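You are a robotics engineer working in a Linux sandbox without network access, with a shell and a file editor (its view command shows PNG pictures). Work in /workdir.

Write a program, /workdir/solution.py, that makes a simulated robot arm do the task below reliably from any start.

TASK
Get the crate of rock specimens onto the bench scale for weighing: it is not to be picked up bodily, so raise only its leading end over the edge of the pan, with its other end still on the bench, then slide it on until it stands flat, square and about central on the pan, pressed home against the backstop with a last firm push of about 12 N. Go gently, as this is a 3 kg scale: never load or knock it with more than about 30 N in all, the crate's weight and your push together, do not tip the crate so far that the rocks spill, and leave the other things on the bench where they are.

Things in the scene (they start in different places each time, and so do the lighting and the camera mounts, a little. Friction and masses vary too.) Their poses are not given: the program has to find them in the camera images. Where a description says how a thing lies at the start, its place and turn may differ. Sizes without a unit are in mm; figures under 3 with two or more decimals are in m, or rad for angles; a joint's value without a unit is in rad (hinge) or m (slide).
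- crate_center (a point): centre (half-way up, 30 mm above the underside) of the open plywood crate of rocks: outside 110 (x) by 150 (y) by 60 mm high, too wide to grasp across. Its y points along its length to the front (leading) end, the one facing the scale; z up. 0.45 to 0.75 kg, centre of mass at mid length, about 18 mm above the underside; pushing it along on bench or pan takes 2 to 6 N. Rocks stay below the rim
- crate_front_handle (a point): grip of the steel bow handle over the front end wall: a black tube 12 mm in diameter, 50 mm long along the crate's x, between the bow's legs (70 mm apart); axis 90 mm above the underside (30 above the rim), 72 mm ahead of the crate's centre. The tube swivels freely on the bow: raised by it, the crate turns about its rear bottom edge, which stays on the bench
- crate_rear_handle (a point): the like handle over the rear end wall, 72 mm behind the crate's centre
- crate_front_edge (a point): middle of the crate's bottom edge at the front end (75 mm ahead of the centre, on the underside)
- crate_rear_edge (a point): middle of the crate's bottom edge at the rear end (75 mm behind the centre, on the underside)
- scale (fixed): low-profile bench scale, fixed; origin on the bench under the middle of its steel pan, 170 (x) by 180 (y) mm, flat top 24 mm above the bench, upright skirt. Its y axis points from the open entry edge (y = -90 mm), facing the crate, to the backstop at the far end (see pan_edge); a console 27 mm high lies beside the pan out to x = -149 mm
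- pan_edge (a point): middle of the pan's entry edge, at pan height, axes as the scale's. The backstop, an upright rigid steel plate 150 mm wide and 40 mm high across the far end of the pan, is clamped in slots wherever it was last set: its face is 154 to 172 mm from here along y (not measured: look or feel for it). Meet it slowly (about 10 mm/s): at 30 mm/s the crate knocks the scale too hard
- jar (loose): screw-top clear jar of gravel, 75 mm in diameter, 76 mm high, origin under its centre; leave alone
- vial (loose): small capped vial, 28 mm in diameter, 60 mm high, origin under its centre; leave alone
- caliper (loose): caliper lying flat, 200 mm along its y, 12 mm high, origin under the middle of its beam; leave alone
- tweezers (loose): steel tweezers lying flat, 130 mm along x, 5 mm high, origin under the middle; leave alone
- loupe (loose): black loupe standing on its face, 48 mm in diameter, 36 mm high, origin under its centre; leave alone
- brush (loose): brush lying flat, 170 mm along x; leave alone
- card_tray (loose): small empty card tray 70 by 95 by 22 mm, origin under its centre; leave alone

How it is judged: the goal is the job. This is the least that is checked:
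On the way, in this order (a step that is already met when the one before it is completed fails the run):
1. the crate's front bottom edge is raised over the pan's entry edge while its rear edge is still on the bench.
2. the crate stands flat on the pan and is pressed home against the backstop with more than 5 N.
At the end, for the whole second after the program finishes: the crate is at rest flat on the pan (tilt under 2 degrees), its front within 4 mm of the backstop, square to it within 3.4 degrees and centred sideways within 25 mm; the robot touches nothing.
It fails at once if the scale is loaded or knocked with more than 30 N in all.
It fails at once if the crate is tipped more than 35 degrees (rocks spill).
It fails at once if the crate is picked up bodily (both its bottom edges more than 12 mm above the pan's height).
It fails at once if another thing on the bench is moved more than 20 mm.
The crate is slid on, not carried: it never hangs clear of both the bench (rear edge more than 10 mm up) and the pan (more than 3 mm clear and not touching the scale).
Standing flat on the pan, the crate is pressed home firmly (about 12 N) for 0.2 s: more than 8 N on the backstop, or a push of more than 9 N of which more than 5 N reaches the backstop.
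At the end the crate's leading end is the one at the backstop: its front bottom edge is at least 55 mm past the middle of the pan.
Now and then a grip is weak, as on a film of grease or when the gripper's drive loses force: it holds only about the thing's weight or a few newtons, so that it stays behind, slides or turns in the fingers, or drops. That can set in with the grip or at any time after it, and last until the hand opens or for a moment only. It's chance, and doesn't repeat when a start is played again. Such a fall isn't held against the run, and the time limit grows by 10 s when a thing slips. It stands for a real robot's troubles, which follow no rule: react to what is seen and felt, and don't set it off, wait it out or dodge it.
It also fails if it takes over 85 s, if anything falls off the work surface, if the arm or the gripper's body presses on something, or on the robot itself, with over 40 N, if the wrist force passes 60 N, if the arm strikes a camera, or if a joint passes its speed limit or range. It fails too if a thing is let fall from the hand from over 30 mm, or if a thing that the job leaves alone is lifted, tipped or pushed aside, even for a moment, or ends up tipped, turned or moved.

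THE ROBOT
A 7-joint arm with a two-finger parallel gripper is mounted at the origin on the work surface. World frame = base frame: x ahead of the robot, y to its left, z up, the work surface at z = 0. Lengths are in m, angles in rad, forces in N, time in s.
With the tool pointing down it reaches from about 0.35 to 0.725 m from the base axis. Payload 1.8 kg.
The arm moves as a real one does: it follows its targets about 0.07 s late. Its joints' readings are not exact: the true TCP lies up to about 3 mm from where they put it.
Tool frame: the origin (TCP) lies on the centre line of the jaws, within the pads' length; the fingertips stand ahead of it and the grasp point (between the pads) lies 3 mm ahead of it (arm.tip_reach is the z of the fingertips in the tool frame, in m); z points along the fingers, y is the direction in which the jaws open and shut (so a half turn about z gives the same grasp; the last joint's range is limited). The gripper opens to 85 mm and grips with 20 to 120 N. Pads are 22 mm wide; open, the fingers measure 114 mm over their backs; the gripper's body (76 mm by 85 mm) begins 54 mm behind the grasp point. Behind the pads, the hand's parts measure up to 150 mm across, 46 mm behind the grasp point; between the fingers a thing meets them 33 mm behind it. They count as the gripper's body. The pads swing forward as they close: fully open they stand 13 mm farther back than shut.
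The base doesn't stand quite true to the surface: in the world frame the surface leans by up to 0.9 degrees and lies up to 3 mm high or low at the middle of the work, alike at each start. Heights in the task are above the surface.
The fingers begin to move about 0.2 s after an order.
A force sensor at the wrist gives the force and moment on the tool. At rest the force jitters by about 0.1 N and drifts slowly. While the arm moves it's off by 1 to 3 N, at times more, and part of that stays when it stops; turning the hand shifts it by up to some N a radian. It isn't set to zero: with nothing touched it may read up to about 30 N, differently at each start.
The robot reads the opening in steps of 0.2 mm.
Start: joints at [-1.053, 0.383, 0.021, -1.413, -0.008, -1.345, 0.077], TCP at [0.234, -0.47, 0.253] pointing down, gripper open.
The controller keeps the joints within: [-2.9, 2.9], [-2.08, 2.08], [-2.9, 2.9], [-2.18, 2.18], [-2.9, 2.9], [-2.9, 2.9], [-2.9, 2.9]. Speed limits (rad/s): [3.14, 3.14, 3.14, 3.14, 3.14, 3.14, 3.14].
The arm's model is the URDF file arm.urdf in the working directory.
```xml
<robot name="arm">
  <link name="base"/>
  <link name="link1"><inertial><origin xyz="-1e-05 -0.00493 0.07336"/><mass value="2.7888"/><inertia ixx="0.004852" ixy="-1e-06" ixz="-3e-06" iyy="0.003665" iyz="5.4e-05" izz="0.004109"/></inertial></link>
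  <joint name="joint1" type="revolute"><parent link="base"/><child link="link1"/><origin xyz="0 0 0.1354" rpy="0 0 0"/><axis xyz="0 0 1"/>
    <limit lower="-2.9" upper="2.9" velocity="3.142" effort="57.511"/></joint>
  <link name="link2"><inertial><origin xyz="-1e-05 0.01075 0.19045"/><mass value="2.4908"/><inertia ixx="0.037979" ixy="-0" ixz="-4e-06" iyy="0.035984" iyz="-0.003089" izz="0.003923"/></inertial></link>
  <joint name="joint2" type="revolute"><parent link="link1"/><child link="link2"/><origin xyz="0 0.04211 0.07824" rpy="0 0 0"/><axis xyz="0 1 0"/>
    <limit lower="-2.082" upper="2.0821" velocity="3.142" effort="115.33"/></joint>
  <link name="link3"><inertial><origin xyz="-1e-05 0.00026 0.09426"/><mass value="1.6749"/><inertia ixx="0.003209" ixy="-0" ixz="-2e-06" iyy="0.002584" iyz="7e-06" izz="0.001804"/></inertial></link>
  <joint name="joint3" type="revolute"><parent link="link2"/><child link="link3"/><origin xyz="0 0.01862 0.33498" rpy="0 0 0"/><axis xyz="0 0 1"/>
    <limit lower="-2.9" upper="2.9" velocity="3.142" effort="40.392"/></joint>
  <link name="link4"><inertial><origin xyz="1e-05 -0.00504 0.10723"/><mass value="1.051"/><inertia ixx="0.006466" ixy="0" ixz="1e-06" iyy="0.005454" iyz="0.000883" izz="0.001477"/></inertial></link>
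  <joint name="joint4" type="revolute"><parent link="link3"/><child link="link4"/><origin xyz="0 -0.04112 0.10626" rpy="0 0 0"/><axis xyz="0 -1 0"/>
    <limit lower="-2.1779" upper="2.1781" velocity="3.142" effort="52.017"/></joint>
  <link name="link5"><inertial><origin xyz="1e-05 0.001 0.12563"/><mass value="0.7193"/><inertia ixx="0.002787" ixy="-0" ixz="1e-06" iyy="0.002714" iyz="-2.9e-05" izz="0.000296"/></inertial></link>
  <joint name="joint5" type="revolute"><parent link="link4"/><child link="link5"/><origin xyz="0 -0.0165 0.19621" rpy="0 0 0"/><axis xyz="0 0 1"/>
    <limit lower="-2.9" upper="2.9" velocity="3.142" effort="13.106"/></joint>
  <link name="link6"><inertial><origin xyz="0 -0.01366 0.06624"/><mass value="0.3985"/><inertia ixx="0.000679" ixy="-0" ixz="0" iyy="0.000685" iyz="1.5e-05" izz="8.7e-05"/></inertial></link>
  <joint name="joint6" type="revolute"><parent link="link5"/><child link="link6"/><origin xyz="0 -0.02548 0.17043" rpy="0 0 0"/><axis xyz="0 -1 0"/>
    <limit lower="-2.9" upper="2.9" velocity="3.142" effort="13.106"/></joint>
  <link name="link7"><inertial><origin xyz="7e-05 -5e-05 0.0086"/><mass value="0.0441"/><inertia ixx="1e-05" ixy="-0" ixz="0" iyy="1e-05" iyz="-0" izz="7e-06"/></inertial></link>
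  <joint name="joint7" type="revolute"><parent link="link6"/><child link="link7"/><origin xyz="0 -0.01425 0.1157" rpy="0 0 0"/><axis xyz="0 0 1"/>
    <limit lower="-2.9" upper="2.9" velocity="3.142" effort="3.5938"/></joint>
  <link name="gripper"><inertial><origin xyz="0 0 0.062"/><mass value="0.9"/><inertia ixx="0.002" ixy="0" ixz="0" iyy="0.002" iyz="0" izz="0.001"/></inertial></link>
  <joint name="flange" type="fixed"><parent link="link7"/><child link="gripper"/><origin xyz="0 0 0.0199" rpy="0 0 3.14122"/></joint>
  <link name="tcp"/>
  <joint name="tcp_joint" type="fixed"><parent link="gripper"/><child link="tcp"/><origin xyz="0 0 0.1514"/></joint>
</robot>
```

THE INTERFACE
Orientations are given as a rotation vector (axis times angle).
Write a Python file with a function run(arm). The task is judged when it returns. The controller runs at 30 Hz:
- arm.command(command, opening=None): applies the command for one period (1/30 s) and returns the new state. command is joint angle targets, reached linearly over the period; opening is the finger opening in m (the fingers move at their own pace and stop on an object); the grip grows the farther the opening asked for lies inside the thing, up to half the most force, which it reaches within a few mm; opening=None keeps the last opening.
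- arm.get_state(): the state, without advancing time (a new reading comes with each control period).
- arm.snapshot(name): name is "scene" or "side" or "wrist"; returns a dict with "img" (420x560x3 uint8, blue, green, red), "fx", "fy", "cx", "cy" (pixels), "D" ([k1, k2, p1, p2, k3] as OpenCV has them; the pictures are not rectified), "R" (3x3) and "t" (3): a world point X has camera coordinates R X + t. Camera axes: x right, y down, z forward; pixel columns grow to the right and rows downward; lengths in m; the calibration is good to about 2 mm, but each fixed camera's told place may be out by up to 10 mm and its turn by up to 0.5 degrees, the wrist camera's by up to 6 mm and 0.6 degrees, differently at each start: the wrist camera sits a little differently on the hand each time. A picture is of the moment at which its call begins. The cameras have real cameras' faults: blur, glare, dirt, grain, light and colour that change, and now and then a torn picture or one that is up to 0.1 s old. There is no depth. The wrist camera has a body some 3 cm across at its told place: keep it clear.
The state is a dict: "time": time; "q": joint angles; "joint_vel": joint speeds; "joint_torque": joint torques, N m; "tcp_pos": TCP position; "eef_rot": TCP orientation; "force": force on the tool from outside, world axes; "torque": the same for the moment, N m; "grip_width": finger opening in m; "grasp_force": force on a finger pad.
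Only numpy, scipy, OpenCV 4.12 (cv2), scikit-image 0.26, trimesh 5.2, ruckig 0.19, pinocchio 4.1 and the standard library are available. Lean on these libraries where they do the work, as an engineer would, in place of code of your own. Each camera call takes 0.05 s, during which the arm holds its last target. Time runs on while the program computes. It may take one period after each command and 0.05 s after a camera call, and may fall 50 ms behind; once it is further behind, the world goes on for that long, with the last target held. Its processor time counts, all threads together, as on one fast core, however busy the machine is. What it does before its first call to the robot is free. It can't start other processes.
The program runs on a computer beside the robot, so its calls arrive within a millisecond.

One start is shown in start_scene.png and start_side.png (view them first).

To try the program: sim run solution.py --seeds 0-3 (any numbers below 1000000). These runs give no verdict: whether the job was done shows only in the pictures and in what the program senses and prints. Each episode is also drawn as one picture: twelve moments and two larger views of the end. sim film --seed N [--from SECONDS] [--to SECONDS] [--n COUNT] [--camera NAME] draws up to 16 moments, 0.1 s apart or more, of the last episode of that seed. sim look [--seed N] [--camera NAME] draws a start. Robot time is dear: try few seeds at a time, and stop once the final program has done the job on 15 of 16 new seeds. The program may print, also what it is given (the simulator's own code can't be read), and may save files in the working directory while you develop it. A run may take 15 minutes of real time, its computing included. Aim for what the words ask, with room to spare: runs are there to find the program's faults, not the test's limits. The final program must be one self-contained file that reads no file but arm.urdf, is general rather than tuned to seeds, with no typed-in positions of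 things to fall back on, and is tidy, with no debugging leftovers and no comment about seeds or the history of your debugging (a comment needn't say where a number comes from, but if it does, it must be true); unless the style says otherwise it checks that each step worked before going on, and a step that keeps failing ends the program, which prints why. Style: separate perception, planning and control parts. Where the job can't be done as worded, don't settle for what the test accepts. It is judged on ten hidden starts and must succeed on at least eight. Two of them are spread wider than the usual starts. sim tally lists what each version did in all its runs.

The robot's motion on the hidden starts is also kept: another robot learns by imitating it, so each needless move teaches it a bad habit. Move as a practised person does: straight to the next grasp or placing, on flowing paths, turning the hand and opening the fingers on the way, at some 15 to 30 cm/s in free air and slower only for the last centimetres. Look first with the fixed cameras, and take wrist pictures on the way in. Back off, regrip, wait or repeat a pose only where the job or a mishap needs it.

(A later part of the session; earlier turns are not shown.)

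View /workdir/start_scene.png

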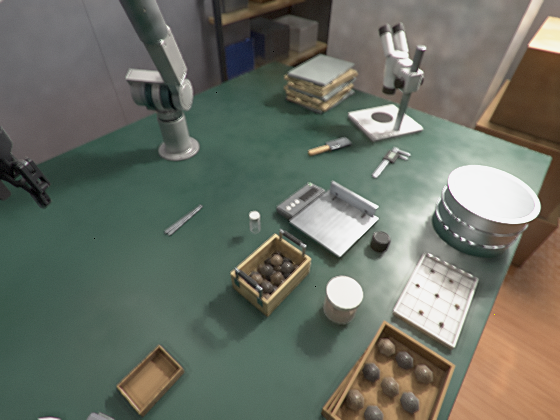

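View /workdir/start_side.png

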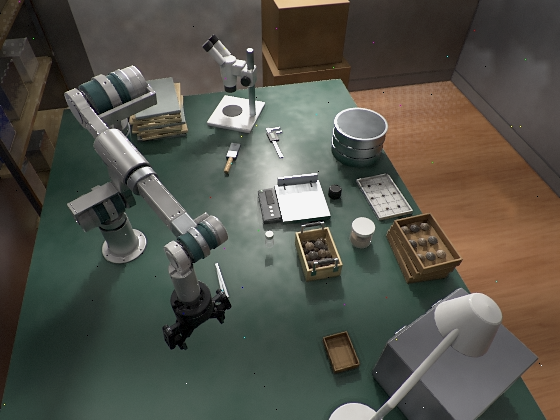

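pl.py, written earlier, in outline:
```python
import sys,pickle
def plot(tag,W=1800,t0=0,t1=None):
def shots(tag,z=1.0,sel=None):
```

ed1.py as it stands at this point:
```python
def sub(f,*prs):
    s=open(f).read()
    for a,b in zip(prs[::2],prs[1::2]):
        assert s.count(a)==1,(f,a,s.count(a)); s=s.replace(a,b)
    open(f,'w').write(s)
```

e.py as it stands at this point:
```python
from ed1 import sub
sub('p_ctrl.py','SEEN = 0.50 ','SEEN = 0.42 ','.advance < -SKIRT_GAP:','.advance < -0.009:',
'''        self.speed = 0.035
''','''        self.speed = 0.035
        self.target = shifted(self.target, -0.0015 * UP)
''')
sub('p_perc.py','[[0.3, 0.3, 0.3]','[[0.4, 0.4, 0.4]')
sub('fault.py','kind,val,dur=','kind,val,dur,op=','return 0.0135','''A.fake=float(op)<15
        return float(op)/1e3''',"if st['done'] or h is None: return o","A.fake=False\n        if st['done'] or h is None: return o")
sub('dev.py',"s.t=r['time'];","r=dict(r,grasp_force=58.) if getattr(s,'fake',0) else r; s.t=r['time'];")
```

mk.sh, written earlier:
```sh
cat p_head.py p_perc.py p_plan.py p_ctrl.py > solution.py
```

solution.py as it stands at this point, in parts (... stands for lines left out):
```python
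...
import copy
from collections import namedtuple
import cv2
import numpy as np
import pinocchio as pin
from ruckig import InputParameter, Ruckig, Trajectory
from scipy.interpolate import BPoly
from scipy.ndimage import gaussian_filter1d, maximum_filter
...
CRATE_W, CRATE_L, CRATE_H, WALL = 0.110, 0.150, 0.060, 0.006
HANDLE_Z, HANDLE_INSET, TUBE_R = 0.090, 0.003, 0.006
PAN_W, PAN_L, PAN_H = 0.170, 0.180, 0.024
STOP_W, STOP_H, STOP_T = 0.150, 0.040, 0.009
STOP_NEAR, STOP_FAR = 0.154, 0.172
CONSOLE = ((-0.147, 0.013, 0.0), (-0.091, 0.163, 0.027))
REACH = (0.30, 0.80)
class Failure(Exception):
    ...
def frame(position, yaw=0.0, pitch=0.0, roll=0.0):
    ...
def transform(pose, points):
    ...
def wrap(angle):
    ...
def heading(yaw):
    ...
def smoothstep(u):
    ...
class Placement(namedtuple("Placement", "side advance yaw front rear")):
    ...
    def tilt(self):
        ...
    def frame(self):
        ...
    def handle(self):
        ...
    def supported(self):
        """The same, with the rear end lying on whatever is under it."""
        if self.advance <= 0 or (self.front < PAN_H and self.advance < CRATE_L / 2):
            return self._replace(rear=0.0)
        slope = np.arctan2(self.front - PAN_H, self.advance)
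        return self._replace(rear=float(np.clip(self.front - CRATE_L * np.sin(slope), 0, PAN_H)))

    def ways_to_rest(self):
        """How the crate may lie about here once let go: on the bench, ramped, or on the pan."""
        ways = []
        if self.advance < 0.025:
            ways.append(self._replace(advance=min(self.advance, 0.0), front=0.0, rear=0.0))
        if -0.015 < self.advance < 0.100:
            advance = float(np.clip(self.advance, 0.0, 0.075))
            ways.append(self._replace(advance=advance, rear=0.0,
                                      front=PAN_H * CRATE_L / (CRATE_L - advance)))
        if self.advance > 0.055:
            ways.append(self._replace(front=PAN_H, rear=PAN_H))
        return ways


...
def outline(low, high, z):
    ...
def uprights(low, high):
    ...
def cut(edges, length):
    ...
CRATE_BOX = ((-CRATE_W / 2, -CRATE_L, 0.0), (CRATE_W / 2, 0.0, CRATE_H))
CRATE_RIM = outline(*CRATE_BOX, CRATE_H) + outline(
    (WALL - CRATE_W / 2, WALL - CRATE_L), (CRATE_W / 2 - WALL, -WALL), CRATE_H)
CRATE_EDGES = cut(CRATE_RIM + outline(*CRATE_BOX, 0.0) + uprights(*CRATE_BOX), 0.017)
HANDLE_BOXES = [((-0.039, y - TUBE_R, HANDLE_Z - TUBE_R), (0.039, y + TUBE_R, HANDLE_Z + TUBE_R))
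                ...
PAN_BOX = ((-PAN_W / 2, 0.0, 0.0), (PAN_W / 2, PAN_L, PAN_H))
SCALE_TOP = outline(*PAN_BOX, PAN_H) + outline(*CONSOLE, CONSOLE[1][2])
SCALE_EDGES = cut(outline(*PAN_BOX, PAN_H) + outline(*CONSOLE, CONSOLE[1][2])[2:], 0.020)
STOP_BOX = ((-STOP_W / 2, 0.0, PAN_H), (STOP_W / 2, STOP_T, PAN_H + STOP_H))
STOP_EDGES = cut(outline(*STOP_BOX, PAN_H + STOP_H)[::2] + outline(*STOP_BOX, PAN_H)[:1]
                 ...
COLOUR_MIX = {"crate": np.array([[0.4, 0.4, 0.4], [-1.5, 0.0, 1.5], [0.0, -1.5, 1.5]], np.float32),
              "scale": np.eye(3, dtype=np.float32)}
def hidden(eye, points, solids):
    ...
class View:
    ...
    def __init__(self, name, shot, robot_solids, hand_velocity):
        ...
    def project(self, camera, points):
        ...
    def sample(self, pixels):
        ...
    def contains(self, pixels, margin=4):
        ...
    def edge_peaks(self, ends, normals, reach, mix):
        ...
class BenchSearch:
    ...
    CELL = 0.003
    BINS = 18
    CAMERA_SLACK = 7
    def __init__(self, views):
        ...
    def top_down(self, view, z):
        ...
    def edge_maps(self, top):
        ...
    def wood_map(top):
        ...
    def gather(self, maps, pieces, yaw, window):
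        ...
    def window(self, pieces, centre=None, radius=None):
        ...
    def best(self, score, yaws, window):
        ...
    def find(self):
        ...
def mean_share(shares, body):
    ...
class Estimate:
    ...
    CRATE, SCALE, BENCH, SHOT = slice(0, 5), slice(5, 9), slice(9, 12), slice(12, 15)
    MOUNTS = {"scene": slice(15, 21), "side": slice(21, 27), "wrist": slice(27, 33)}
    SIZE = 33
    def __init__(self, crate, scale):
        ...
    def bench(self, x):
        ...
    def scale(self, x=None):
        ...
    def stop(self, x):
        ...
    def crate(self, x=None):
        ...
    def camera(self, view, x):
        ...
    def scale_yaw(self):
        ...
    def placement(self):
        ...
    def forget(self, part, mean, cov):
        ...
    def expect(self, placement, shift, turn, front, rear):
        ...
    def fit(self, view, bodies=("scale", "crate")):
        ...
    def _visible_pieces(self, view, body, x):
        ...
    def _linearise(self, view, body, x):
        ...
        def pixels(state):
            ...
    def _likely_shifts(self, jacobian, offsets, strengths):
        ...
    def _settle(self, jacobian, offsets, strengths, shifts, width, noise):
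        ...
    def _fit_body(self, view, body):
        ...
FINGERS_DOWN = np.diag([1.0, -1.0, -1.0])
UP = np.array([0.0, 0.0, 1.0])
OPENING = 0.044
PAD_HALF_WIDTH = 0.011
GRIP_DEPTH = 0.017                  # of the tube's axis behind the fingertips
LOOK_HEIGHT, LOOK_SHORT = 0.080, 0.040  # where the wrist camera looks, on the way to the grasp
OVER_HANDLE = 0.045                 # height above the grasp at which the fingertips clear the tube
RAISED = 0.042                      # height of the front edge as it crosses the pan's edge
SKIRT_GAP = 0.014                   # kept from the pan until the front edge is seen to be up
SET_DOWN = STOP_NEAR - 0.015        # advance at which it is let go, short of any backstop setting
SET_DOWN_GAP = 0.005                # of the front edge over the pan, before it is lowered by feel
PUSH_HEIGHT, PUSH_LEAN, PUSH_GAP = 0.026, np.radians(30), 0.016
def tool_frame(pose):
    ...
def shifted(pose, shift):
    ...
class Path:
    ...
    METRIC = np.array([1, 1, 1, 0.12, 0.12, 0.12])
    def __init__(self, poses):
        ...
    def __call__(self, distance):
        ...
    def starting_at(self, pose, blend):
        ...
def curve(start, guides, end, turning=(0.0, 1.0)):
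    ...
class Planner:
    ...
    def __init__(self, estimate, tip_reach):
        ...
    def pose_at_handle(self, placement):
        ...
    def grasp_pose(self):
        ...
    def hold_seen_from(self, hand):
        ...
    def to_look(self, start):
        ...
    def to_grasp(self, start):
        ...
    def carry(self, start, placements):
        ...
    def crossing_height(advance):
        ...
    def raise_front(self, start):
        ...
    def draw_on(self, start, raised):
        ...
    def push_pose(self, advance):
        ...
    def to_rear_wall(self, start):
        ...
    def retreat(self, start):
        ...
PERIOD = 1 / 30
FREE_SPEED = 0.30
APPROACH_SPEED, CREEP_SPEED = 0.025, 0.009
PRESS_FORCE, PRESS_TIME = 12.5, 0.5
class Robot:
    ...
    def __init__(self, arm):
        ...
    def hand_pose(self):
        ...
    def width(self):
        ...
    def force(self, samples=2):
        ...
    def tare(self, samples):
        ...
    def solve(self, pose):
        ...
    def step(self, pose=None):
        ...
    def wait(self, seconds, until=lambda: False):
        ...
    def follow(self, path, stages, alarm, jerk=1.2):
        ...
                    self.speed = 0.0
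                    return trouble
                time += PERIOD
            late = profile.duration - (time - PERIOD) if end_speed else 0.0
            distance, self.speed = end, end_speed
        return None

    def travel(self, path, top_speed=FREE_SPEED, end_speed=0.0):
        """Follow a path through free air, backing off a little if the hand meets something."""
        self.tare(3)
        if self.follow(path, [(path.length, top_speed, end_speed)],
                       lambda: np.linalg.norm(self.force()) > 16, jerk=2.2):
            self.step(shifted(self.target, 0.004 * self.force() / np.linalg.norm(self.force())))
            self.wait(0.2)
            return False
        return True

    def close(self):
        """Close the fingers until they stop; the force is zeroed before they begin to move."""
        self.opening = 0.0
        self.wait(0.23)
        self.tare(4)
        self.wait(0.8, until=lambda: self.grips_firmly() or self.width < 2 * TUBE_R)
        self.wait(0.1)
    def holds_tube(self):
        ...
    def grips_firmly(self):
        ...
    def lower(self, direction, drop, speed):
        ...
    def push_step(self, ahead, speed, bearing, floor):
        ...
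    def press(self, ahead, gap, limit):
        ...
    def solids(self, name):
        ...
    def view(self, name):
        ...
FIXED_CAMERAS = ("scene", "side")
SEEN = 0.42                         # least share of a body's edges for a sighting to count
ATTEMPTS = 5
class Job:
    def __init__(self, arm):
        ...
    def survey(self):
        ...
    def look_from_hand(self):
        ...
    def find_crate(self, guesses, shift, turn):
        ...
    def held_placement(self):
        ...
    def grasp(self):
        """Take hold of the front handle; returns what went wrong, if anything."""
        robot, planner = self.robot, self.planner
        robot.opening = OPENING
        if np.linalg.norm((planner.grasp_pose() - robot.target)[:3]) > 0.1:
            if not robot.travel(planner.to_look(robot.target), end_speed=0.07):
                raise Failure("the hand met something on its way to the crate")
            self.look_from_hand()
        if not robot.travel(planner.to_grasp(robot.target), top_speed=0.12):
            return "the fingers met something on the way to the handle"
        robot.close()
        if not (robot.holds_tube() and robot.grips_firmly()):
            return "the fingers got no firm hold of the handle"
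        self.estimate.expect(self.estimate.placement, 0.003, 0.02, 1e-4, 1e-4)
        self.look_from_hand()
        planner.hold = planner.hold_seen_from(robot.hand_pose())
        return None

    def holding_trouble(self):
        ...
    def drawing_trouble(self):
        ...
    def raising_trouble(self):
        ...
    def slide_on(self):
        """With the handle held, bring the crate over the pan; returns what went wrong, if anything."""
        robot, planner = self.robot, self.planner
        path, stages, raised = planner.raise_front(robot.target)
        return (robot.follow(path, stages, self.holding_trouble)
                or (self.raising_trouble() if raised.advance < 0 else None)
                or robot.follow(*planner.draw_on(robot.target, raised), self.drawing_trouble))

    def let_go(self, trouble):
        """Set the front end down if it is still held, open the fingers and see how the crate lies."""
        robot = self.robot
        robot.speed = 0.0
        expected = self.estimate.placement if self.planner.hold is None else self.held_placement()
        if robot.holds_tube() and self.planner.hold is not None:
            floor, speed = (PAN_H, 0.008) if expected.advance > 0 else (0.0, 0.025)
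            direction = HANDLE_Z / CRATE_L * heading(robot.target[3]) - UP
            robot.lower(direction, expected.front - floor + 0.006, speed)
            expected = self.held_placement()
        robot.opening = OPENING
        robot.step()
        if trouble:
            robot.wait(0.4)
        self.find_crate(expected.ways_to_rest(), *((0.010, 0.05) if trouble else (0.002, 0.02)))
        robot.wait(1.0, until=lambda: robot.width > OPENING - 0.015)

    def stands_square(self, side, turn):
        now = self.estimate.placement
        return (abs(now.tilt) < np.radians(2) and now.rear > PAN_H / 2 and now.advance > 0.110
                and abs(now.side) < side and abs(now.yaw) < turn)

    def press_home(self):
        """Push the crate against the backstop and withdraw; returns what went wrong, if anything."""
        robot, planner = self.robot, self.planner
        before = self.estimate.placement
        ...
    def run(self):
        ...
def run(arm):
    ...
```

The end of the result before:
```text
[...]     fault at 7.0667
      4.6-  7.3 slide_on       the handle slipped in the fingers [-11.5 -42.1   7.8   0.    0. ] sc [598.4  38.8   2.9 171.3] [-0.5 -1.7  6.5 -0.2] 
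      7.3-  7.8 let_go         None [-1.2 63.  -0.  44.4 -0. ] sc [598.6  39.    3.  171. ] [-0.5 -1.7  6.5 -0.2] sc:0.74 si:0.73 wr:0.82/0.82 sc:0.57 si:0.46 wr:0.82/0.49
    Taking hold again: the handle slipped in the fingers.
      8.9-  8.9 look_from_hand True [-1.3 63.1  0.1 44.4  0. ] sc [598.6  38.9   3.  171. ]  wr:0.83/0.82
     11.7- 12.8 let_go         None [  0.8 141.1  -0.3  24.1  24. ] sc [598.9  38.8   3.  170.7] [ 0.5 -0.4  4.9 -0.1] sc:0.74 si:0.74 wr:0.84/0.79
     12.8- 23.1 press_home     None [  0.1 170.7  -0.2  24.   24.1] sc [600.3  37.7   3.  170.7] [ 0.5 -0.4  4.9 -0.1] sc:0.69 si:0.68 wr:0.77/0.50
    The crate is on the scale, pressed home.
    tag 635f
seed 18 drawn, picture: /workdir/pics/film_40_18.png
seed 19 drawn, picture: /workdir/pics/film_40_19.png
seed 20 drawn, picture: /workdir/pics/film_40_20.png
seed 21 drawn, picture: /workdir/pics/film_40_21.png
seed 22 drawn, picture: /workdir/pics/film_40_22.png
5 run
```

```bash
cd /workdir; python3 -c "
from pl import *
cv2.imwrite('p.png',np.vstack([plot('e03f',t0=3,t1=14),plot('635f',t0=3,t1=24)[:580],cv2.resize(grid(shots('e03f',.8,lambda t,d:7<t<13),4),(1800,675))]))
"
```

View /workdir/p.png

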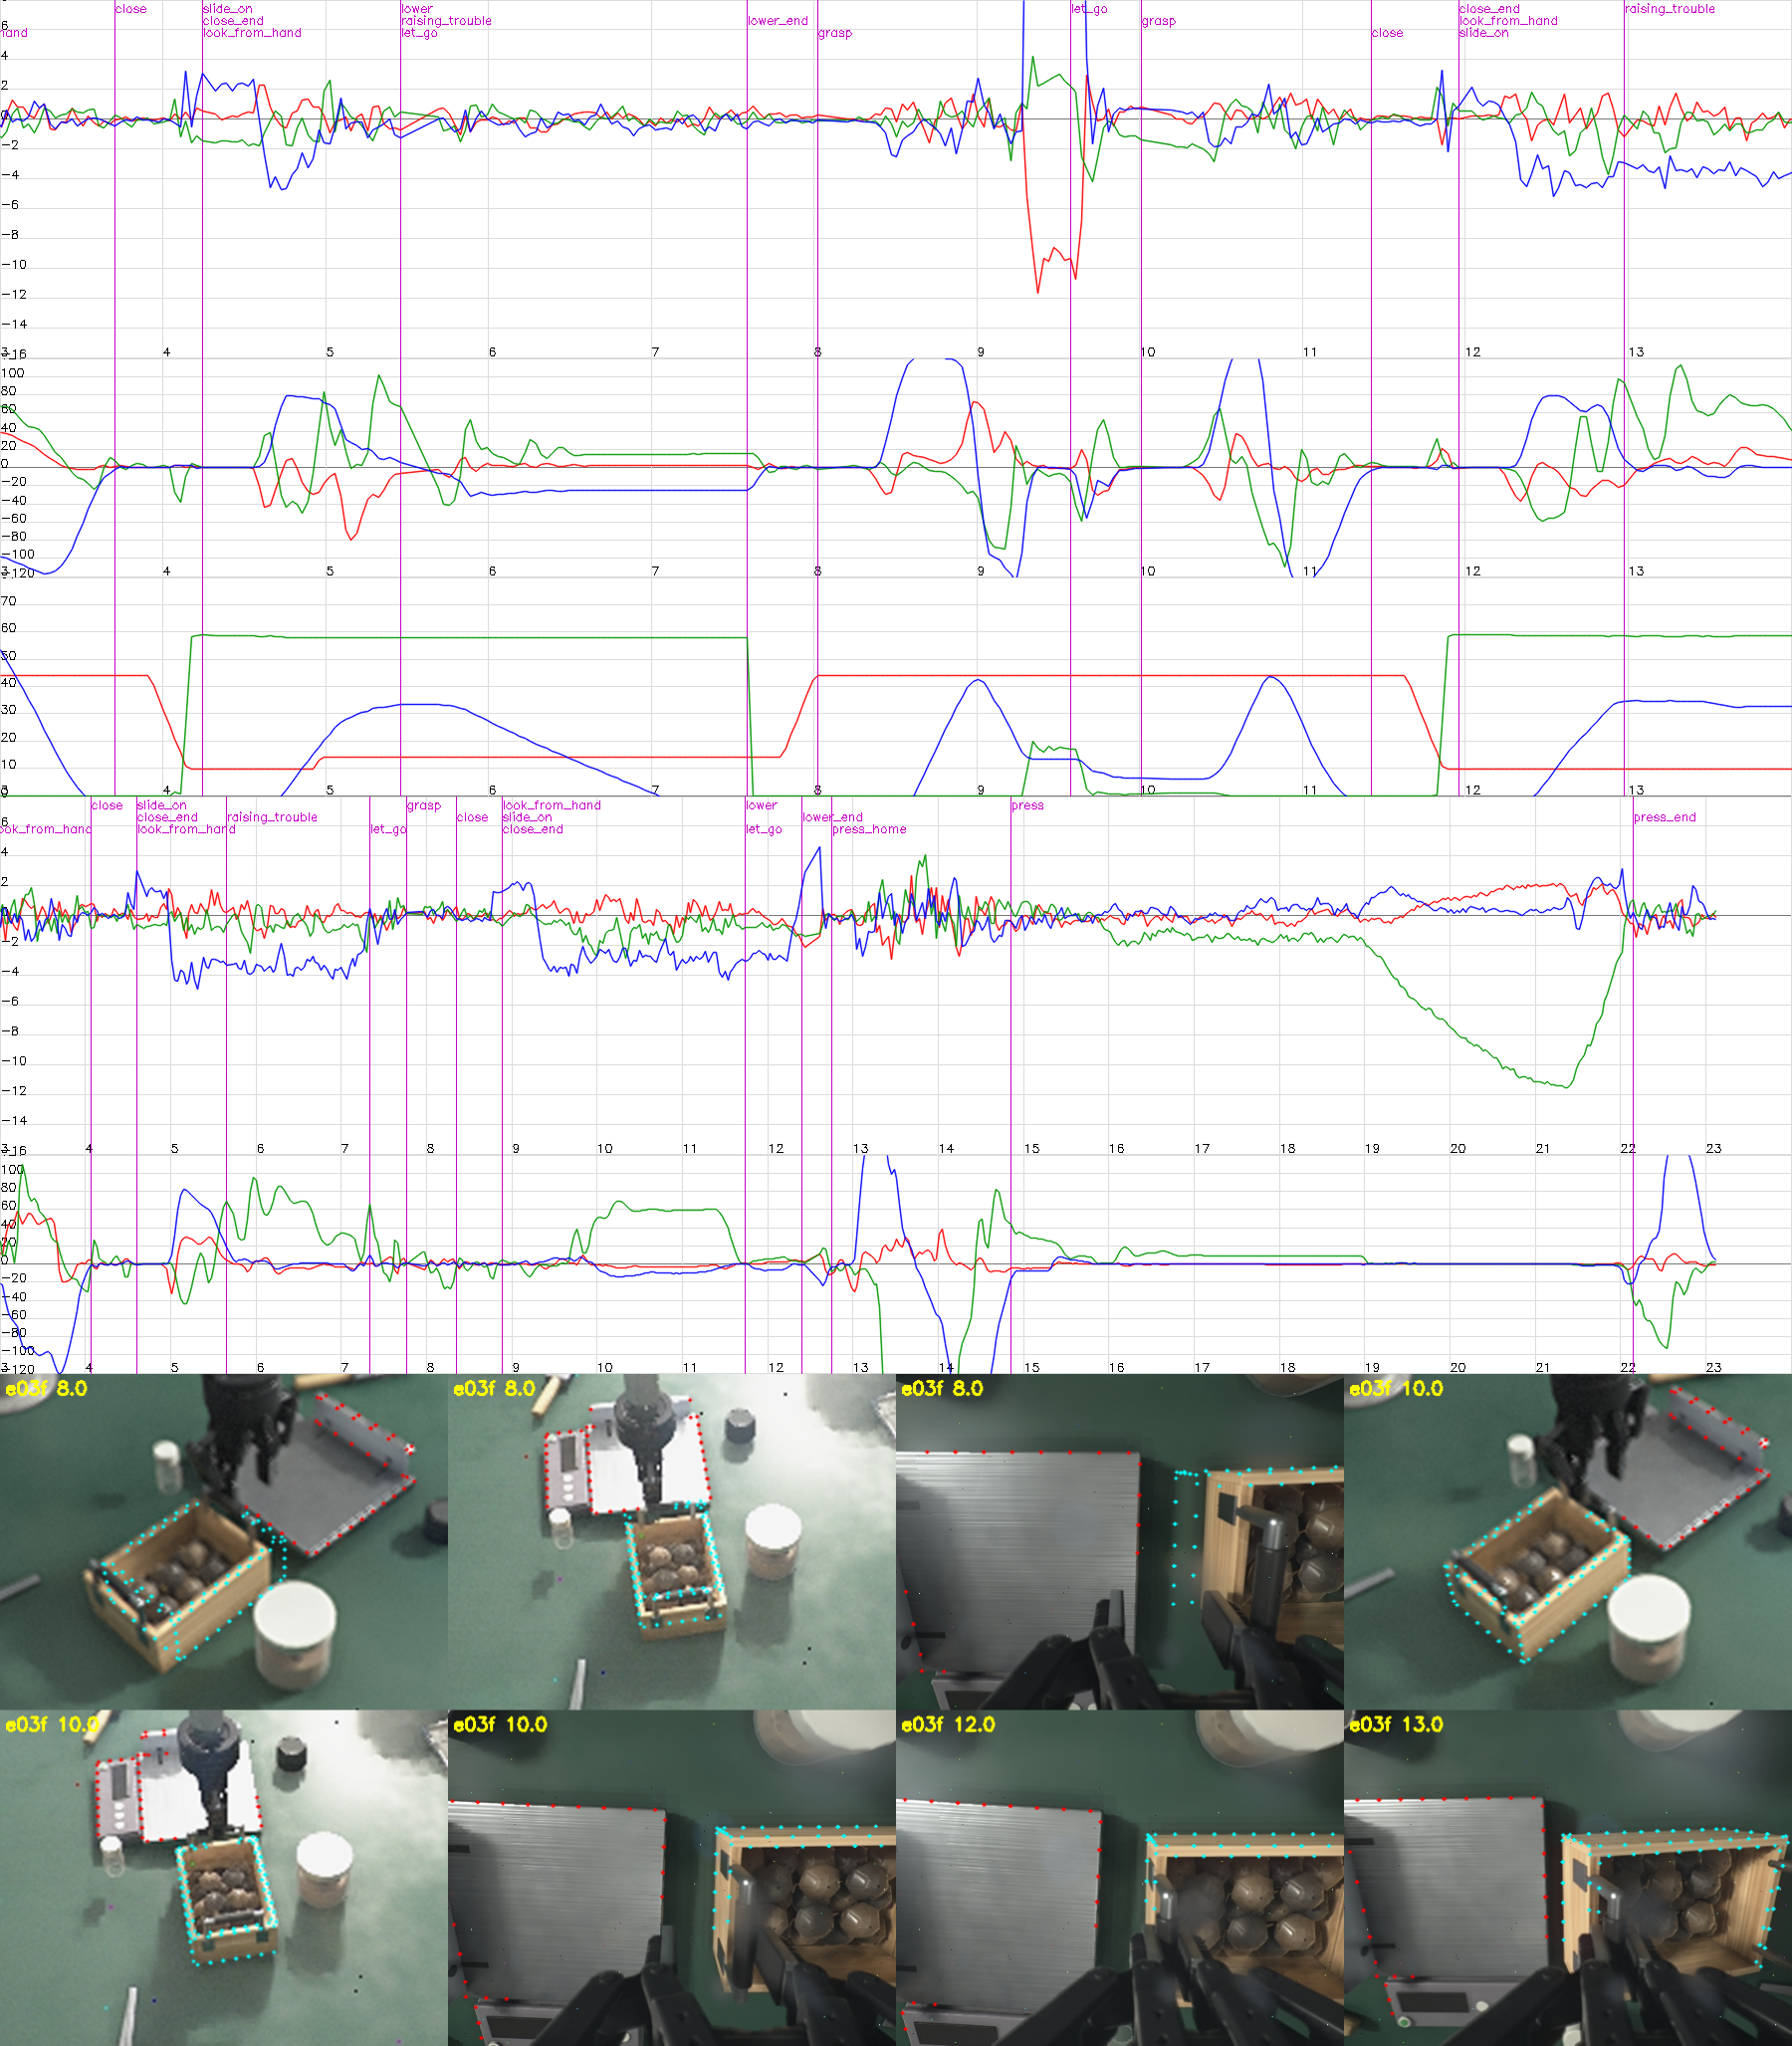

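```bash
cd /workdir; cat > e.py <<'E'
from ed1 import sub
def between(f,a,b,new):
    s=open(f).read(); i=s.index(a); j=s.index(b,i); open(f,'w').write(s[:i]+new+s[j:])
between('p_ctrl.py','    def travel','    def close','''    def travel(self, path, top_speed=FREE_SPEED, end_speed=0.0):
        """Follow a path through free air; False, after backing off, if the hand meets something."""
        self.tare(3)
        limit = 6.0 + 35.0 * top_speed      # the force reading is the less true the faster the arm moves
        if self.follow(path, [(path.length, top_speed, end_speed)],
                       lambda: np.linalg.norm(self.force()) > limit, jerk=2.2):
            self.step(shifted(self.hand_pose(), 0.005 * self.force() / np.linalg.norm(self.force())))
            self.wait(0.2)
            return False
        return True

''')
between('p_ctrl.py','    def let_go','    def stands_square','''    def let_go(self, trouble):
        """Set the front end down if it is still held, open the fingers and see how the crate lies."""
        robot = self.robot
        robot.speed = 0.0
        last_seen = by_hand = self.estimate.placement
        if self.planner.hold is not None:
            by_hand = self.held_placement()
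            floor, speed = (PAN_H, 0.008) if by_hand.advance > 0 else (0.0, 0.025)
            robot.lower(HANDLE_Z / CRATE_L * heading(robot.target[3]) - UP, by_hand.front - floor + 0.006, speed)
            by_hand = self.held_placement()
        robot.opening = OPENING
        robot.step()
        if trouble:
            robot.wait(0.4)
            self.find_crate([way for place in by_hand.trailing(last_seen) for way in place.ways_to_rest()],
                            0.010, 0.05)
        else:
            self.find_crate(by_hand.ways_to_rest(), 0.002, 0.02)
        robot.wait(1.0, until=lambda: robot.width > OPENING - 0.015)

''')
sub('p_ctrl.py','''        robot.opening = OPENING
        if np.linalg''','''        robot.opening, speed = OPENING, 0.06
        if np.linalg''',
'''            self.look_from_hand()
        if not robot.travel(planner.to_grasp(robot.target), top_speed=0.12)''','''            if self.look_from_hand():
                speed = 0.12
        if not robot.travel(planner.to_grasp(robot.target), top_speed=speed)''')
sub('p_head.py','''    def ways_to_rest''','''    def trailing(self, earlier):
        """This placement and a few on the way back to an earlier one, where it may have stayed."""
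        here, there = np.array(self), np.array(earlier)
        distance = np.linalg.norm((here - there)[:2]) + 1e-6
        lags = np.arange(0.0, min(distance, 0.05) + 0.010, 0.020)
        return [Placement(*(here + min(lag / distance, 1.0) * (there - here))) for lag in lags]

    def ways_to_rest''')
E
python3 e.py; sh mk.sh; rm -rf data/lock*; echo "h:2:5:14" > fault.txt; sim run dev.py --seeds 18 | cut -c1-330; rm fault.txt; sed -n '/^# =* control/,$p' solution.py
```

```text
seed 18: ran (28.49 s, 0.31 s of it while the program computed)
  peaks (forces smoothed over 0.04 s; joint_speed as a share of its limit): {'wrist_N': 12.25, 'joint_speed': 0.32}
  printed:
      0.0-  0.0 survey          [ 25.2 -59.1   1.9   0.    0. ] sc [468.8   2.8  -8.6 170.2]  sc:0.72/0.74 si:0.84/0.86
      2.5-  2.5 look_from_hand True [ 26.8 -60.7   2.    0.    0. ] sc [464.7   0.7  -8.7 171.1]  wr:0.84/0.86
      4.2-  4.2 look_from_hand True [ 27.7 -58.7   1.7   0.    0. ] sc [463.6  -0.5  -8.7 171. ]  wr:0.93/0.87
    FAULT ['h', '2', '5', '14']
    fault at 4.7
      5.4-  5.4 raising_trouble the raised crate could not be made out [ 27.7 -58.7   1.7   0.    0. ] sc [463.6  -0.5  -8.7 171. ] [ 0.9 -2.8  4.5  0.4] wr:0.35 seen[  6.6 -26.5   2.   38.4   0. ] held[  0.7 -19.6  -0.1  42.3   0. ] wr:0.30 seen[  5.9 -18.2   2.1  43.5  -0. ] held[  0.  -16.2  -0.   42.3   0. ] sc:0.35 seen[ -7
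      4.2-  5.4 slide_on       the raised crate could not be made out [ 27.7 -58.7   1.7   0.    0. ] sc [463.6  -0.5  -8.7 171. ] [ 0.9 -2.8  4.5  0.4] 
      5.4-  8.0 let_go         None [ 19.2 -52.9   2.3   0.2  -0.1] sc [463.2   0.2  -8.7 170.5] [ 0.9 -2.8  4.5  0.4] sc:0.53 si:0.71 wr:0.79/0.38 sc:0.76 si:0.84 wr:0.83/0.81 sc:0.76 si:0.84 wr:0.84/0.81
    Taking hold again: the raised crate could not be made out.
     11.2- 11.2 look_from_hand True [ 19.6 -51.4   2.2   0.2  -0.1] sc [463.   -0.2  -8.7 170.5]  wr:0.90/0.88
     12.3- 12.3 raising_trouble None [ 19.6 -51.4   2.2   0.2  -0.1] sc [463.   -0.2  -8.7 170.5] [ 0.2 -3.   5.2  0.3] wr:0.87 seen[  0.3 -17.8  -0.1  43.7   0. ] held[  0.1 -18.4  -0.1  42.3   0. ]
     16.0- 17.0 let_go         None [  1.8 140.5  -0.4  24.1  24. ] sc [462.6  -0.2  -8.6 170. ] [ 0.2 -3.   5.2  0.3] sc:0.74 si:0.71 wr:0.80/0.74
     17.0- 27.0 press_home     None [  0.2 169.2   0.3  24.1  24.1] sc [462.3  -1.6  -8.6 170.1] [ 0.2 -3.   5.2  0.3] sc:0.65 si:0.00 wr:0.79/0.40
    The crate is on the scale, pressed home.
    tag caed
seed 18 drawn, picture: /workdir/pics/film_41_18.png
1 run
# ======================================================================== control

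PERIOD = 1 / 30
FREE_SPEED = 0.30
APPROACH_SPEED, CREEP_SPEED = 0.025, 0.009
PRESS_FORCE, PRESS_TIME = 12.5, 0.5


class Robot:
    """Moves the hand along paths or by feel, works the gripper and takes pictures."""

    def __init__(self, arm):
        self.model = pin.buildModelFromUrdf("arm.urdf")
        self.data = self.model.createData()
        self.tcp = self.model.getFrameId("tcp")
        self.arm = arm
        self.state = arm.get_state()
        self.q = np.array(self.state["q"])
        self.target = self.hand_pose()
        self.opening = None
        self.speed = 0.0
        self.forces = [np.array(self.state["force"])]
        self.zero = self.forces[0]

    def hand_pose(self):
        rotation = pin.exp3(np.array(self.state["eef_rot"])) @ FINGERS_DOWN
        return np.append(self.state["tcp_pos"], pin.rpy.matrixToRpy(rotation)[::-1])

    @property
    def width(self):
        return self.state["grip_width"]

    def force(self, samples=2):
        return np.mean(self.forces[-samples:], 0) - self.zero

    def tare(self, samples):
        self.zero = np.mean(self.forces[-samples:], 0)

    def solve(self, pose):
        """Joint angles for a hand pose, as near as can be to the present ones."""
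        goal, q = tool_frame(pose), self.q.copy()
        for _ in range(5):
            jacobian = pin.computeFrameJacobian(self.model, self.data, q, self.tcp, pin.LOCAL_WORLD_ALIGNED)
            now = pin.updateFramePlacement(self.model, self.data, self.tcp)
            error = np.append(goal.translation - now.translation, pin.log3(goal.rotation @ now.rotation.T))
            q += jacobian.T @ np.linalg.solve(jacobian @ jacobian.T + 1e-6 * np.eye(6), error)
        if (np.linalg.norm(error) > 1e-3 or np.any(np.abs(q) > self.model.upperPositionLimit - 0.02)
                or np.abs(q - self.q).max() > 2.8 * PERIOD):
            raise Failure("the arm cannot reach the next pose on its path")
        return q

    def step(self, pose=None):
        if pose is not None:
            self.q, self.target = self.solve(pose), pose
        self.state = self.arm.command(self.q, self.opening)
        self.forces.append(np.array(self.state["force"]))

    def wait(self, seconds, until=lambda: False):
        for _ in range(round(seconds / PERIOD)):
            if until():
                return
            self.step()

    def follow(self, path, stages, alarm, jerk=1.2):
        """Run along the path by stages; stops short and returns what alarm() says, if anything."""
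        distance, late = 0.0, 0.0
        for end, top_speed, end_speed in stages:
            request = InputParameter(1)
            request.current_position, request.current_velocity = [distance], [self.speed]
            request.target_position, request.target_velocity = [end], [end_speed]
            request.max_velocity, request.max_acceleration, request.max_jerk = [top_speed], [0.5], [jerk]
            profile = Trajectory(1)
            Ruckig(1).calculate(request, profile)
            time = PERIOD - late
            while time < profile.duration + (0.0 if end_speed else PERIOD):
                self.step(path(profile.at_time(min(time, profile.duration))[0][0]))
                trouble = alarm()
                if trouble:
                    self.speed = 0.0
                    return trouble
                time += PERIOD
            late = profile.duration - (time - PERIOD) if end_speed else 0.0
            distance, self.speed = end, end_speed
        return None

    def travel(self, path, top_speed=FREE_SPEED, end_speed=0.0):
        """Follow a path through free air; False, after backing off, if the hand meets something."""
        self.tare(3)
        limit = 6.0 + 35.0 * top_speed      # the force reading is the less true the faster the arm moves
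        if self.follow(path, [(path.length, top_speed, end_speed)],
                       lambda: np.linalg.norm(self.force()) > limit, jerk=2.2):
            self.step(shifted(self.hand_pose(), 0.005 * self.force() / np.linalg.norm(self.force())))
            self.wait(0.2)
            return False
        return True

    def close(self):
        """Close the fingers until they stop; the force is zeroed before they begin to move."""
        self.opening = 0.0
        self.wait(0.23)
        self.tare(4)
        self.wait(0.8, until=lambda: self.grips_firmly() or self.width < 2 * TUBE_R)
        self.wait(0.1)

    def holds_tube(self):
        return TUBE_R < self.width < 2 * TUBE_R + 0.004

    def grips_firmly(self):
        return self.state["grasp_force"] > 20

    def lower(self, direction, drop, speed):
        """Lower the held handle until the crate stands on its own, by at most the given drop."""
        standing = np.clip(self.force(4)[2] + 3.0, 1.5, 5.0)
        for _ in range(round(drop / speed / PERIOD)):
            if self.force()[2] > standing or not self.holds_tube():
                break
            self.step(shifted(self.target, direction * speed * PERIOD))

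    def push_step(self, ahead, speed, bearing, floor):
        """One period of pushing, giving way in height so as to bear down by about `bearing`.

        Under load the arm's spring also dips the fingertips, so height follows the push a little.
        """
        force, rise = self.force(), 0.0
        if -force @ ahead > (4.0 if speed > 0 else 0.0):
            rise = 0.25 * speed
        if -force @ ahead > 2.0:
            rise += np.clip(0.0015 * (force[2] - bearing), -0.008, 0.008)
        pose = shifted(self.target, (ahead * speed + rise * UP) * PERIOD)
        pose[2] = np.clip(pose[2], floor, floor + 0.016)
        self.step(pose)

    def press(self, ahead, gap, limit):
        """Close the gap to the crate, creep on until the push has stood at PRESS_FORCE for a while,
        and ease off. Returns the pose at which the hand stood and whether it was firmly stopped."""
        start, held = self.target[:3], 0.0
        floor = start[2] - 0.005
        for _ in range(7):
            self.step(shifted(self.target, ahead * APPROACH_SPEED * PERIOD))
        self.tare(6)
        for _ in range(round(14 / PERIOD)):
            force = self.force()
            push, moved = -force @ ahead, (self.state["tcp_pos"] - start) @ ahead
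            held = held + PERIOD if push > PRESS_FORCE - 1.2 else 0.0
            if held > PRESS_TIME or moved > limit:
                break
            top_speed = np.interp(moved, [gap - 0.007, gap - 0.003], [APPROACH_SPEED, CREEP_SPEED])
            room = PRESS_FORCE - push - max(force[2] - 3.0, 0.0)
            self.push_step(ahead, np.clip(0.005 * room, -CREEP_SPEED, top_speed), 1.0, floor)
        stood = self.hand_pose()

        # Rising while the fingertips still rub on the wall would lift the crate's end and drop it.
        self.speed = 0.035
        self.target = shifted(self.target, -0.0015 * UP)
        for _ in range(round(1.5 / PERIOD)):
            self.push_step(ahead, -self.speed, 2.0, floor)
            if (stood - self.hand_pose())[:3] @ ahead > 0.002:
                break
        return stood, held > PRESS_TIME

    def solids(self, name):
        """Boxes around the parts of the robot that may stand in the named camera's way."""
        tool, gap = tool_frame(self.hand_pose()), self.width / 2
        boxes = [(tool, ((-0.014, gap - 0.005, -0.03), (0.014, gap + 0.014, 0.025))),
                 (tool, ((-0.014, -gap - 0.014, -0.03), (0.014, 0.005 - gap, 0.025))),
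                 (tool, ((-0.021, -gap - 0.035, -0.09), (0.021, gap + 0.035, -0.020))),
                 (tool, ((-0.018, -0.075, -0.09), (0.018, 0.075, -0.035)))]
        if name != "wrist":
            boxes.append((tool, ((-0.05, -0.05, -0.33), (0.05, 0.05, -0.05))))
        return boxes

    def view(self, name):
        self.state = self.arm.get_state()
        jacobian = pin.computeFrameJacobian(self.model, self.data, np.array(self.state["q"]),
                                            self.tcp, pin.LOCAL_WORLD_ALIGNED)
        return View(name, self.arm.snapshot(name), self.solids(name), jacobian[:3] @ self.state["joint_vel"])


# ======================================================================== the job

FIXED_CAMERAS = ("scene", "side")
SEEN = 0.42                         # least share of a body's edges for a sighting to count
ATTEMPTS = 5


class Job:
    def __init__(self, arm):
        self.robot = Robot(arm)
        self.estimate = self.survey()
        self.planner = Planner(self.estimate, arm.tip_reach)

    def survey(self):
        for _ in range(3):
            views = [self.robot.view(name) for name in FIXED_CAMERAS]
            estimate = Estimate(*BenchSearch(views).find())
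            shares = [estimate.fit(view) for view in views]
            if all(mean_share(shares, body) > SEEN for body in ("crate", "scale")):
                return estimate
        raise Failure("the crate and the scale were not found in the pictures")

    def look_from_hand(self):
        """Refine the estimate from the wrist camera; True if the crate was seen."""
        for _ in range(3):
            if mean_share([self.estimate.fit(self.robot.view("wrist"))], "crate") > SEEN:
                return True
        return False

    def find_crate(self, guesses, shift, turn):
        """Look with all cameras and keep the guess at the crate's placement that fits best."""
        for _ in range(3):
            views = [self.robot.view(name) for name in (*FIXED_CAMERAS, "wrist")]
            trials = []
            for guess in guesses:
                trial = copy.deepcopy(self.estimate)
                trial.expect(guess, shift, turn, 3e-4 if guess.front == guess.rear else 0.004, 3e-4)
                shares = [trial.fit(view, ("scale", "crate") if view.name == "wrist" else ("crate",))
                          for view in views]
                trials.append((mean_share(shares, "crate"), trial))
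            share, best = max(trials, key=lambda trial: trial[0])
            if share > SEEN:
                self.estimate.mean, self.estimate.cov = best.mean, best.cov
                return
            shift, turn = 1.5 * shift, 1.5 * turn
        raise Failure("lost sight of the crate")

    def held_placement(self):
        """Where the crate is, going by the hand that holds it."""
        hand = self.robot.hand_pose() - self.planner.hold
        side, ahead, height = transform(self.estimate.scale().inverse(), hand[:3])
        placement = Placement(side, ahead, wrap(hand[3] - self.estimate.scale_yaw), height - HANDLE_Z, 0.0)
        for _ in range(4):
            error = np.array([side, ahead, height]) - placement.supported().handle()
            placement = placement._replace(advance=placement.advance + error[1], front=placement.front + error[2])
        return placement.supported()

    def grasp(self):
        """Take hold of the front handle; returns what went wrong, if anything."""
        robot, planner = self.robot, self.planner
        robot.opening, speed = OPENING, 0.06
        if np.linalg.norm((planner.grasp_pose() - robot.target)[:3]) > 0.1:
            if not robot.travel(planner.to_look(robot.target), end_speed=0.07):
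                raise Failure("the hand met something on its way to the crate")
            if self.look_from_hand():
                speed = 0.12
        if not robot.travel(planner.to_grasp(robot.target), top_speed=speed):
            return "the fingers met something on the way to the handle"
        robot.close()
        if not (robot.holds_tube() and robot.grips_firmly()):
            return "the fingers got no firm hold of the handle"
        self.estimate.expect(self.estimate.placement, 0.003, 0.02, 1e-4, 1e-4)
        self.look_from_hand()
        planner.hold = planner.hold_seen_from(robot.hand_pose())
        return None

    def holding_trouble(self):
        if not self.robot.holds_tube():
            return "the handle slipped in the fingers"
        if np.linalg.norm(self.robot.force()) > 14.0:
            return "the crate caught on something"
        if not self.robot.grips_firmly() and self.held_placement().advance < -0.009:
            return "the grip went weak"
        return None

    def drawing_trouble(self):
        return "the front end touched down early" if self.robot.force()[2] > 5.0 else self.holding_trouble()

    def raising_trouble(self):
        """See whether the crate came up with the hand, before it is drawn over the pan's edge."""
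        for name in ("wrist", "wrist", *FIXED_CAMERAS):
            view = self.robot.view(name)
            view.hand_velocity = np.zeros(3)        # the crate travels with the camera
            held, trial = self.held_placement(), copy.deepcopy(self.estimate)
            trial.expect(held, 0.002, 0.02, 0.008, 1e-4)
            if mean_share([trial.fit(view, ("crate",))], "crate") > SEEN:
                seen = trial.placement
                if held.front - seen.front > 0.009 or abs(seen.yaw - held.yaw) > np.radians(2.5):
                    return "the handle shifted in the fingers"
                return None
        return "the raised crate could not be made out"

    def slide_on(self):
        """With the handle held, bring the crate over the pan; returns what went wrong, if anything."""
        robot, planner = self.robot, self.planner
        path, stages, raised = planner.raise_front(robot.target)
        return (robot.follow(path, stages, self.holding_trouble)
                or (self.raising_trouble() if raised.advance < 0 else None)
                or robot.follow(*planner.draw_on(robot.target, raised), self.drawing_trouble))

    def let_go(self, trouble):
        """Set the front end down if it is still held, open the fingers and see how the crate lies."""
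        robot = self.robot
        robot.speed = 0.0
        last_seen = by_hand = self.estimate.placement
        if self.planner.hold is not None:
            by_hand = self.held_placement()
            floor, speed = (PAN_H, 0.008) if by_hand.advance > 0 else (0.0, 0.025)
            robot.lower(HANDLE_Z / CRATE_L * heading(robot.target[3]) - UP, by_hand.front - floor + 0.006, speed)
            by_hand = self.held_placement()
        robot.opening = OPENING
        robot.step()
        if trouble:
            robot.wait(0.4)
            self.find_crate([way for place in by_hand.trailing(last_seen) for way in place.ways_to_rest()],
                            0.010, 0.05)
        else:
            self.find_crate(by_hand.ways_to_rest(), 0.002, 0.02)
        robot.wait(1.0, until=lambda: robot.width > OPENING - 0.015)

    def stands_square(self, side, turn):
        now = self.estimate.placement
        return (abs(now.tilt) < np.radians(2) and now.rear > PAN_H / 2 and now.advance > 0.110
                and abs(now.side) < side and abs(now.yaw) < turn)

    def press_home(self):
        """Push the crate against the backstop and withdraw; returns what went wrong, if anything."""
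        robot, planner = self.robot, self.planner
        before = self.estimate.placement
        ahead = heading(self.estimate.scale_yaw)
        if not robot.travel(planner.to_rear_wall(robot.target), end_speed=APPROACH_SPEED):
            raise Failure("the hand met something on its way behind the crate")
        stood, pressed = robot.press(ahead, PUSH_GAP, limit=PUSH_GAP + STOP_FAR - before.advance + 0.015)
        reached = (stood - planner.push_pose(0.0))[:3] @ ahead
        robot.travel(planner.retreat(robot.target), top_speed=0.15)
        self.find_crate([before._replace(advance=reached, front=PAN_H, rear=PAN_H)], 0.004, 0.02)
        if not pressed:
            return "the push met no firm resistance"
        if self.estimate.placement.advance < STOP_NEAR - 0.008:
            return "the crate stopped short of the backstop"
        if not self.stands_square(0.020, np.radians(2.7)):
            return "the crate is not square on the pan"
        return None

    def run(self):
        for _ in range(ATTEMPTS):
            self.planner.hold = None
            trouble = self.grasp() or self.slide_on()
            self.let_go(trouble)
            if self.planner.hold is not None and self.stands_square(0.015, np.radians(2)):
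                trouble = self.press_home()
                if not trouble:
                    return
            trouble = trouble or "the crate was not set down square on the pan"
            print(f"Taking hold again: {trouble}.")
        raise Failure(f"{ATTEMPTS} attempts failed; in the last, {trouble}")


def run(arm):
    try:
        Job(arm).run()
        print("The crate is on the scale, pressed home.")
    except Failure as failure:
        print(f"Stopped: {failure}.")
```

```bash
cd /workdir; cat > e.py <<'E'
from ed1 import sub
sub('p_ctrl.py','standing or not self.holds_tube():','standing or self.width < TUBE_R:',
'''                    self.speed = 0.0
                    return trouble''','''                    self.speed = 0.0
                    self.step(self.hand_pose())
                    return trouble''',
'''self.step(shifted(self.hand_pose(), 0.005 * self.force() / np.linalg.norm(self.force())))''','''self.step(shifted(self.target, 0.005 * self.force(3) / np.linalg.norm(self.force(3))))''',
'''    def solids(self, name):''','''    def solids(self, name):''',
'''stops short and returns what alarm() says, if anything."""''','''if alarm() says something, stop where the hand is and return it."""''')
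E
python3 e.py; sh mk.sh; cat >> fault.py <<'E'
_ph=Job.press_home; _n=[0]
def ph(self,_ph=_ph,_n=_n):
    r=_ph(self); _n[0]+=1
    return 'forced redo' if _n[0]==1 else r
Job.press_home=ph
E
rm -rf data/lock*;  echo "a:-35:0.3:15.5" > fault.txt; sim run dev.py --seeds 23 | tee out.txt| cut -c1-200; rm fault.txt; python3 -c "
from pl import *
cv2.imwrite('p.png',plot('$(grep tag out.txt | awk '{print $2}')'))"
```

View /workdir/p.png

```text
seed 23: ran (40.77 s, 0.32 s of it while the program computed)
  peaks (forces smoothed over 0.04 s; joint_speed as a share of its limit): {'wrist_N': 12.56, 'joint_speed': 0.39}
  printed:
      0.0-  0.0 survey          [ 17.5 -46.8  -6.2   0.    0. ] sc [468.8   5.4  -7.7 163.5]  sc:0.84/0.74 si:0.81/0.83
      2.6-  2.6 look_from_hand True [ 19.7 -47.9  -6.    0.    0. ] sc [469.7   5.7  -8.2 163.6]  wr:0.92/0.85
      4.3-  4.3 look_from_hand True [ 20.  -48.7  -6.3   0.    0. ] sc [469.7   6.2  -8.1 163.6]  wr:0.89/0.84
    FAULT ['a', '-35', '0.3', '15.5']
    fault at 5.1417
      4.3-  5.4 slide_on       the grip went weak [ 20.  -48.7  -6.3   0.    0. ] sc [469.7   6.2  -8.1 163.6] [-0.   0.5  5.6  0.3] 
      5.4-  6.2 let_go         None [  0.4 -18.6   0.1   0.1   0. ] sc [470.    5.4  -8.2 163.8] [-0.   0.5  5.6  0.3] sc:0.73 si:0.77 wr:0.90/0.86 sc:0.73 si:0.77 wr:0.90/0.87 sc:0.72 si:0.77 wr:0.90
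    Taking hold again: the grip went weak.
      8.6-  8.6 look_from_hand True [  0.7 -18.8  -0.1   0.1   0. ] sc [469.9   5.5  -8.2 164. ]  wr:0.89/0.86
      9.8-  9.8 raising_trouble None [  0.7 -18.8  -0.1   0.1   0. ] sc [469.9   5.5  -8.2 164. ] [-0.1  0.5  5.   0.3] wr:0.88 seen[ -0.5 -14.2  -0.5  43.1   0. ] held[ -0.7 -14.7  -0.5  41.7   0. ]
     13.6- 14.8 let_go         None [  0.8 141.   -0.2  24.1  24. ] sc [470.1   5.3  -8.1 163.4] [-0.1  0.5  5.   0.3] sc:0.66 si:0.70 wr:0.76/0.74
     14.8- 24.1 press_home     None [ -0.8 163.2   0.6  24.1  24.1] sc [470.9   5.2  -8.2 163.4] [-0.1  0.5  5.   0.3] sc:0.65 si:0.00 wr:0.85/0.65
    Taking hold again: forced redo.
     26.0- 26.0 look_from_hand True [  0.1 162.7   0.3  24.1  24.2] sc [471.    5.3  -8.1 163.4]  wr:0.86/0.67
     27.6- 27.6 look_from_hand True [  0.2 162.2   0.1  24.1  24.2] sc [471.1   5.3  -8.1 163.3]  wr:0.78/0.70
     28.9- 30.1 let_go         None [ -0.4 139.8  -0.1  24.1  23.9] sc [471.2   5.1  -8.  163.2] [0.3 0.9 4.9 0.2] sc:0.65 si:0.69 wr:0.80/0.75
     30.1- 39.3 press_home     None [ -0.9 163.1   0.4  24.1  24.1] sc [471.4   5.1  -8.1 163.2] [0.3 0.9 4.9 0.2] sc:0.65 si:0.00 wr:0.84/0.64
    The crate is on the scale, pressed home.
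    tag efb3
seed 23 drawn, picture: /workdir/pics/film_42_23.png
1 run
```

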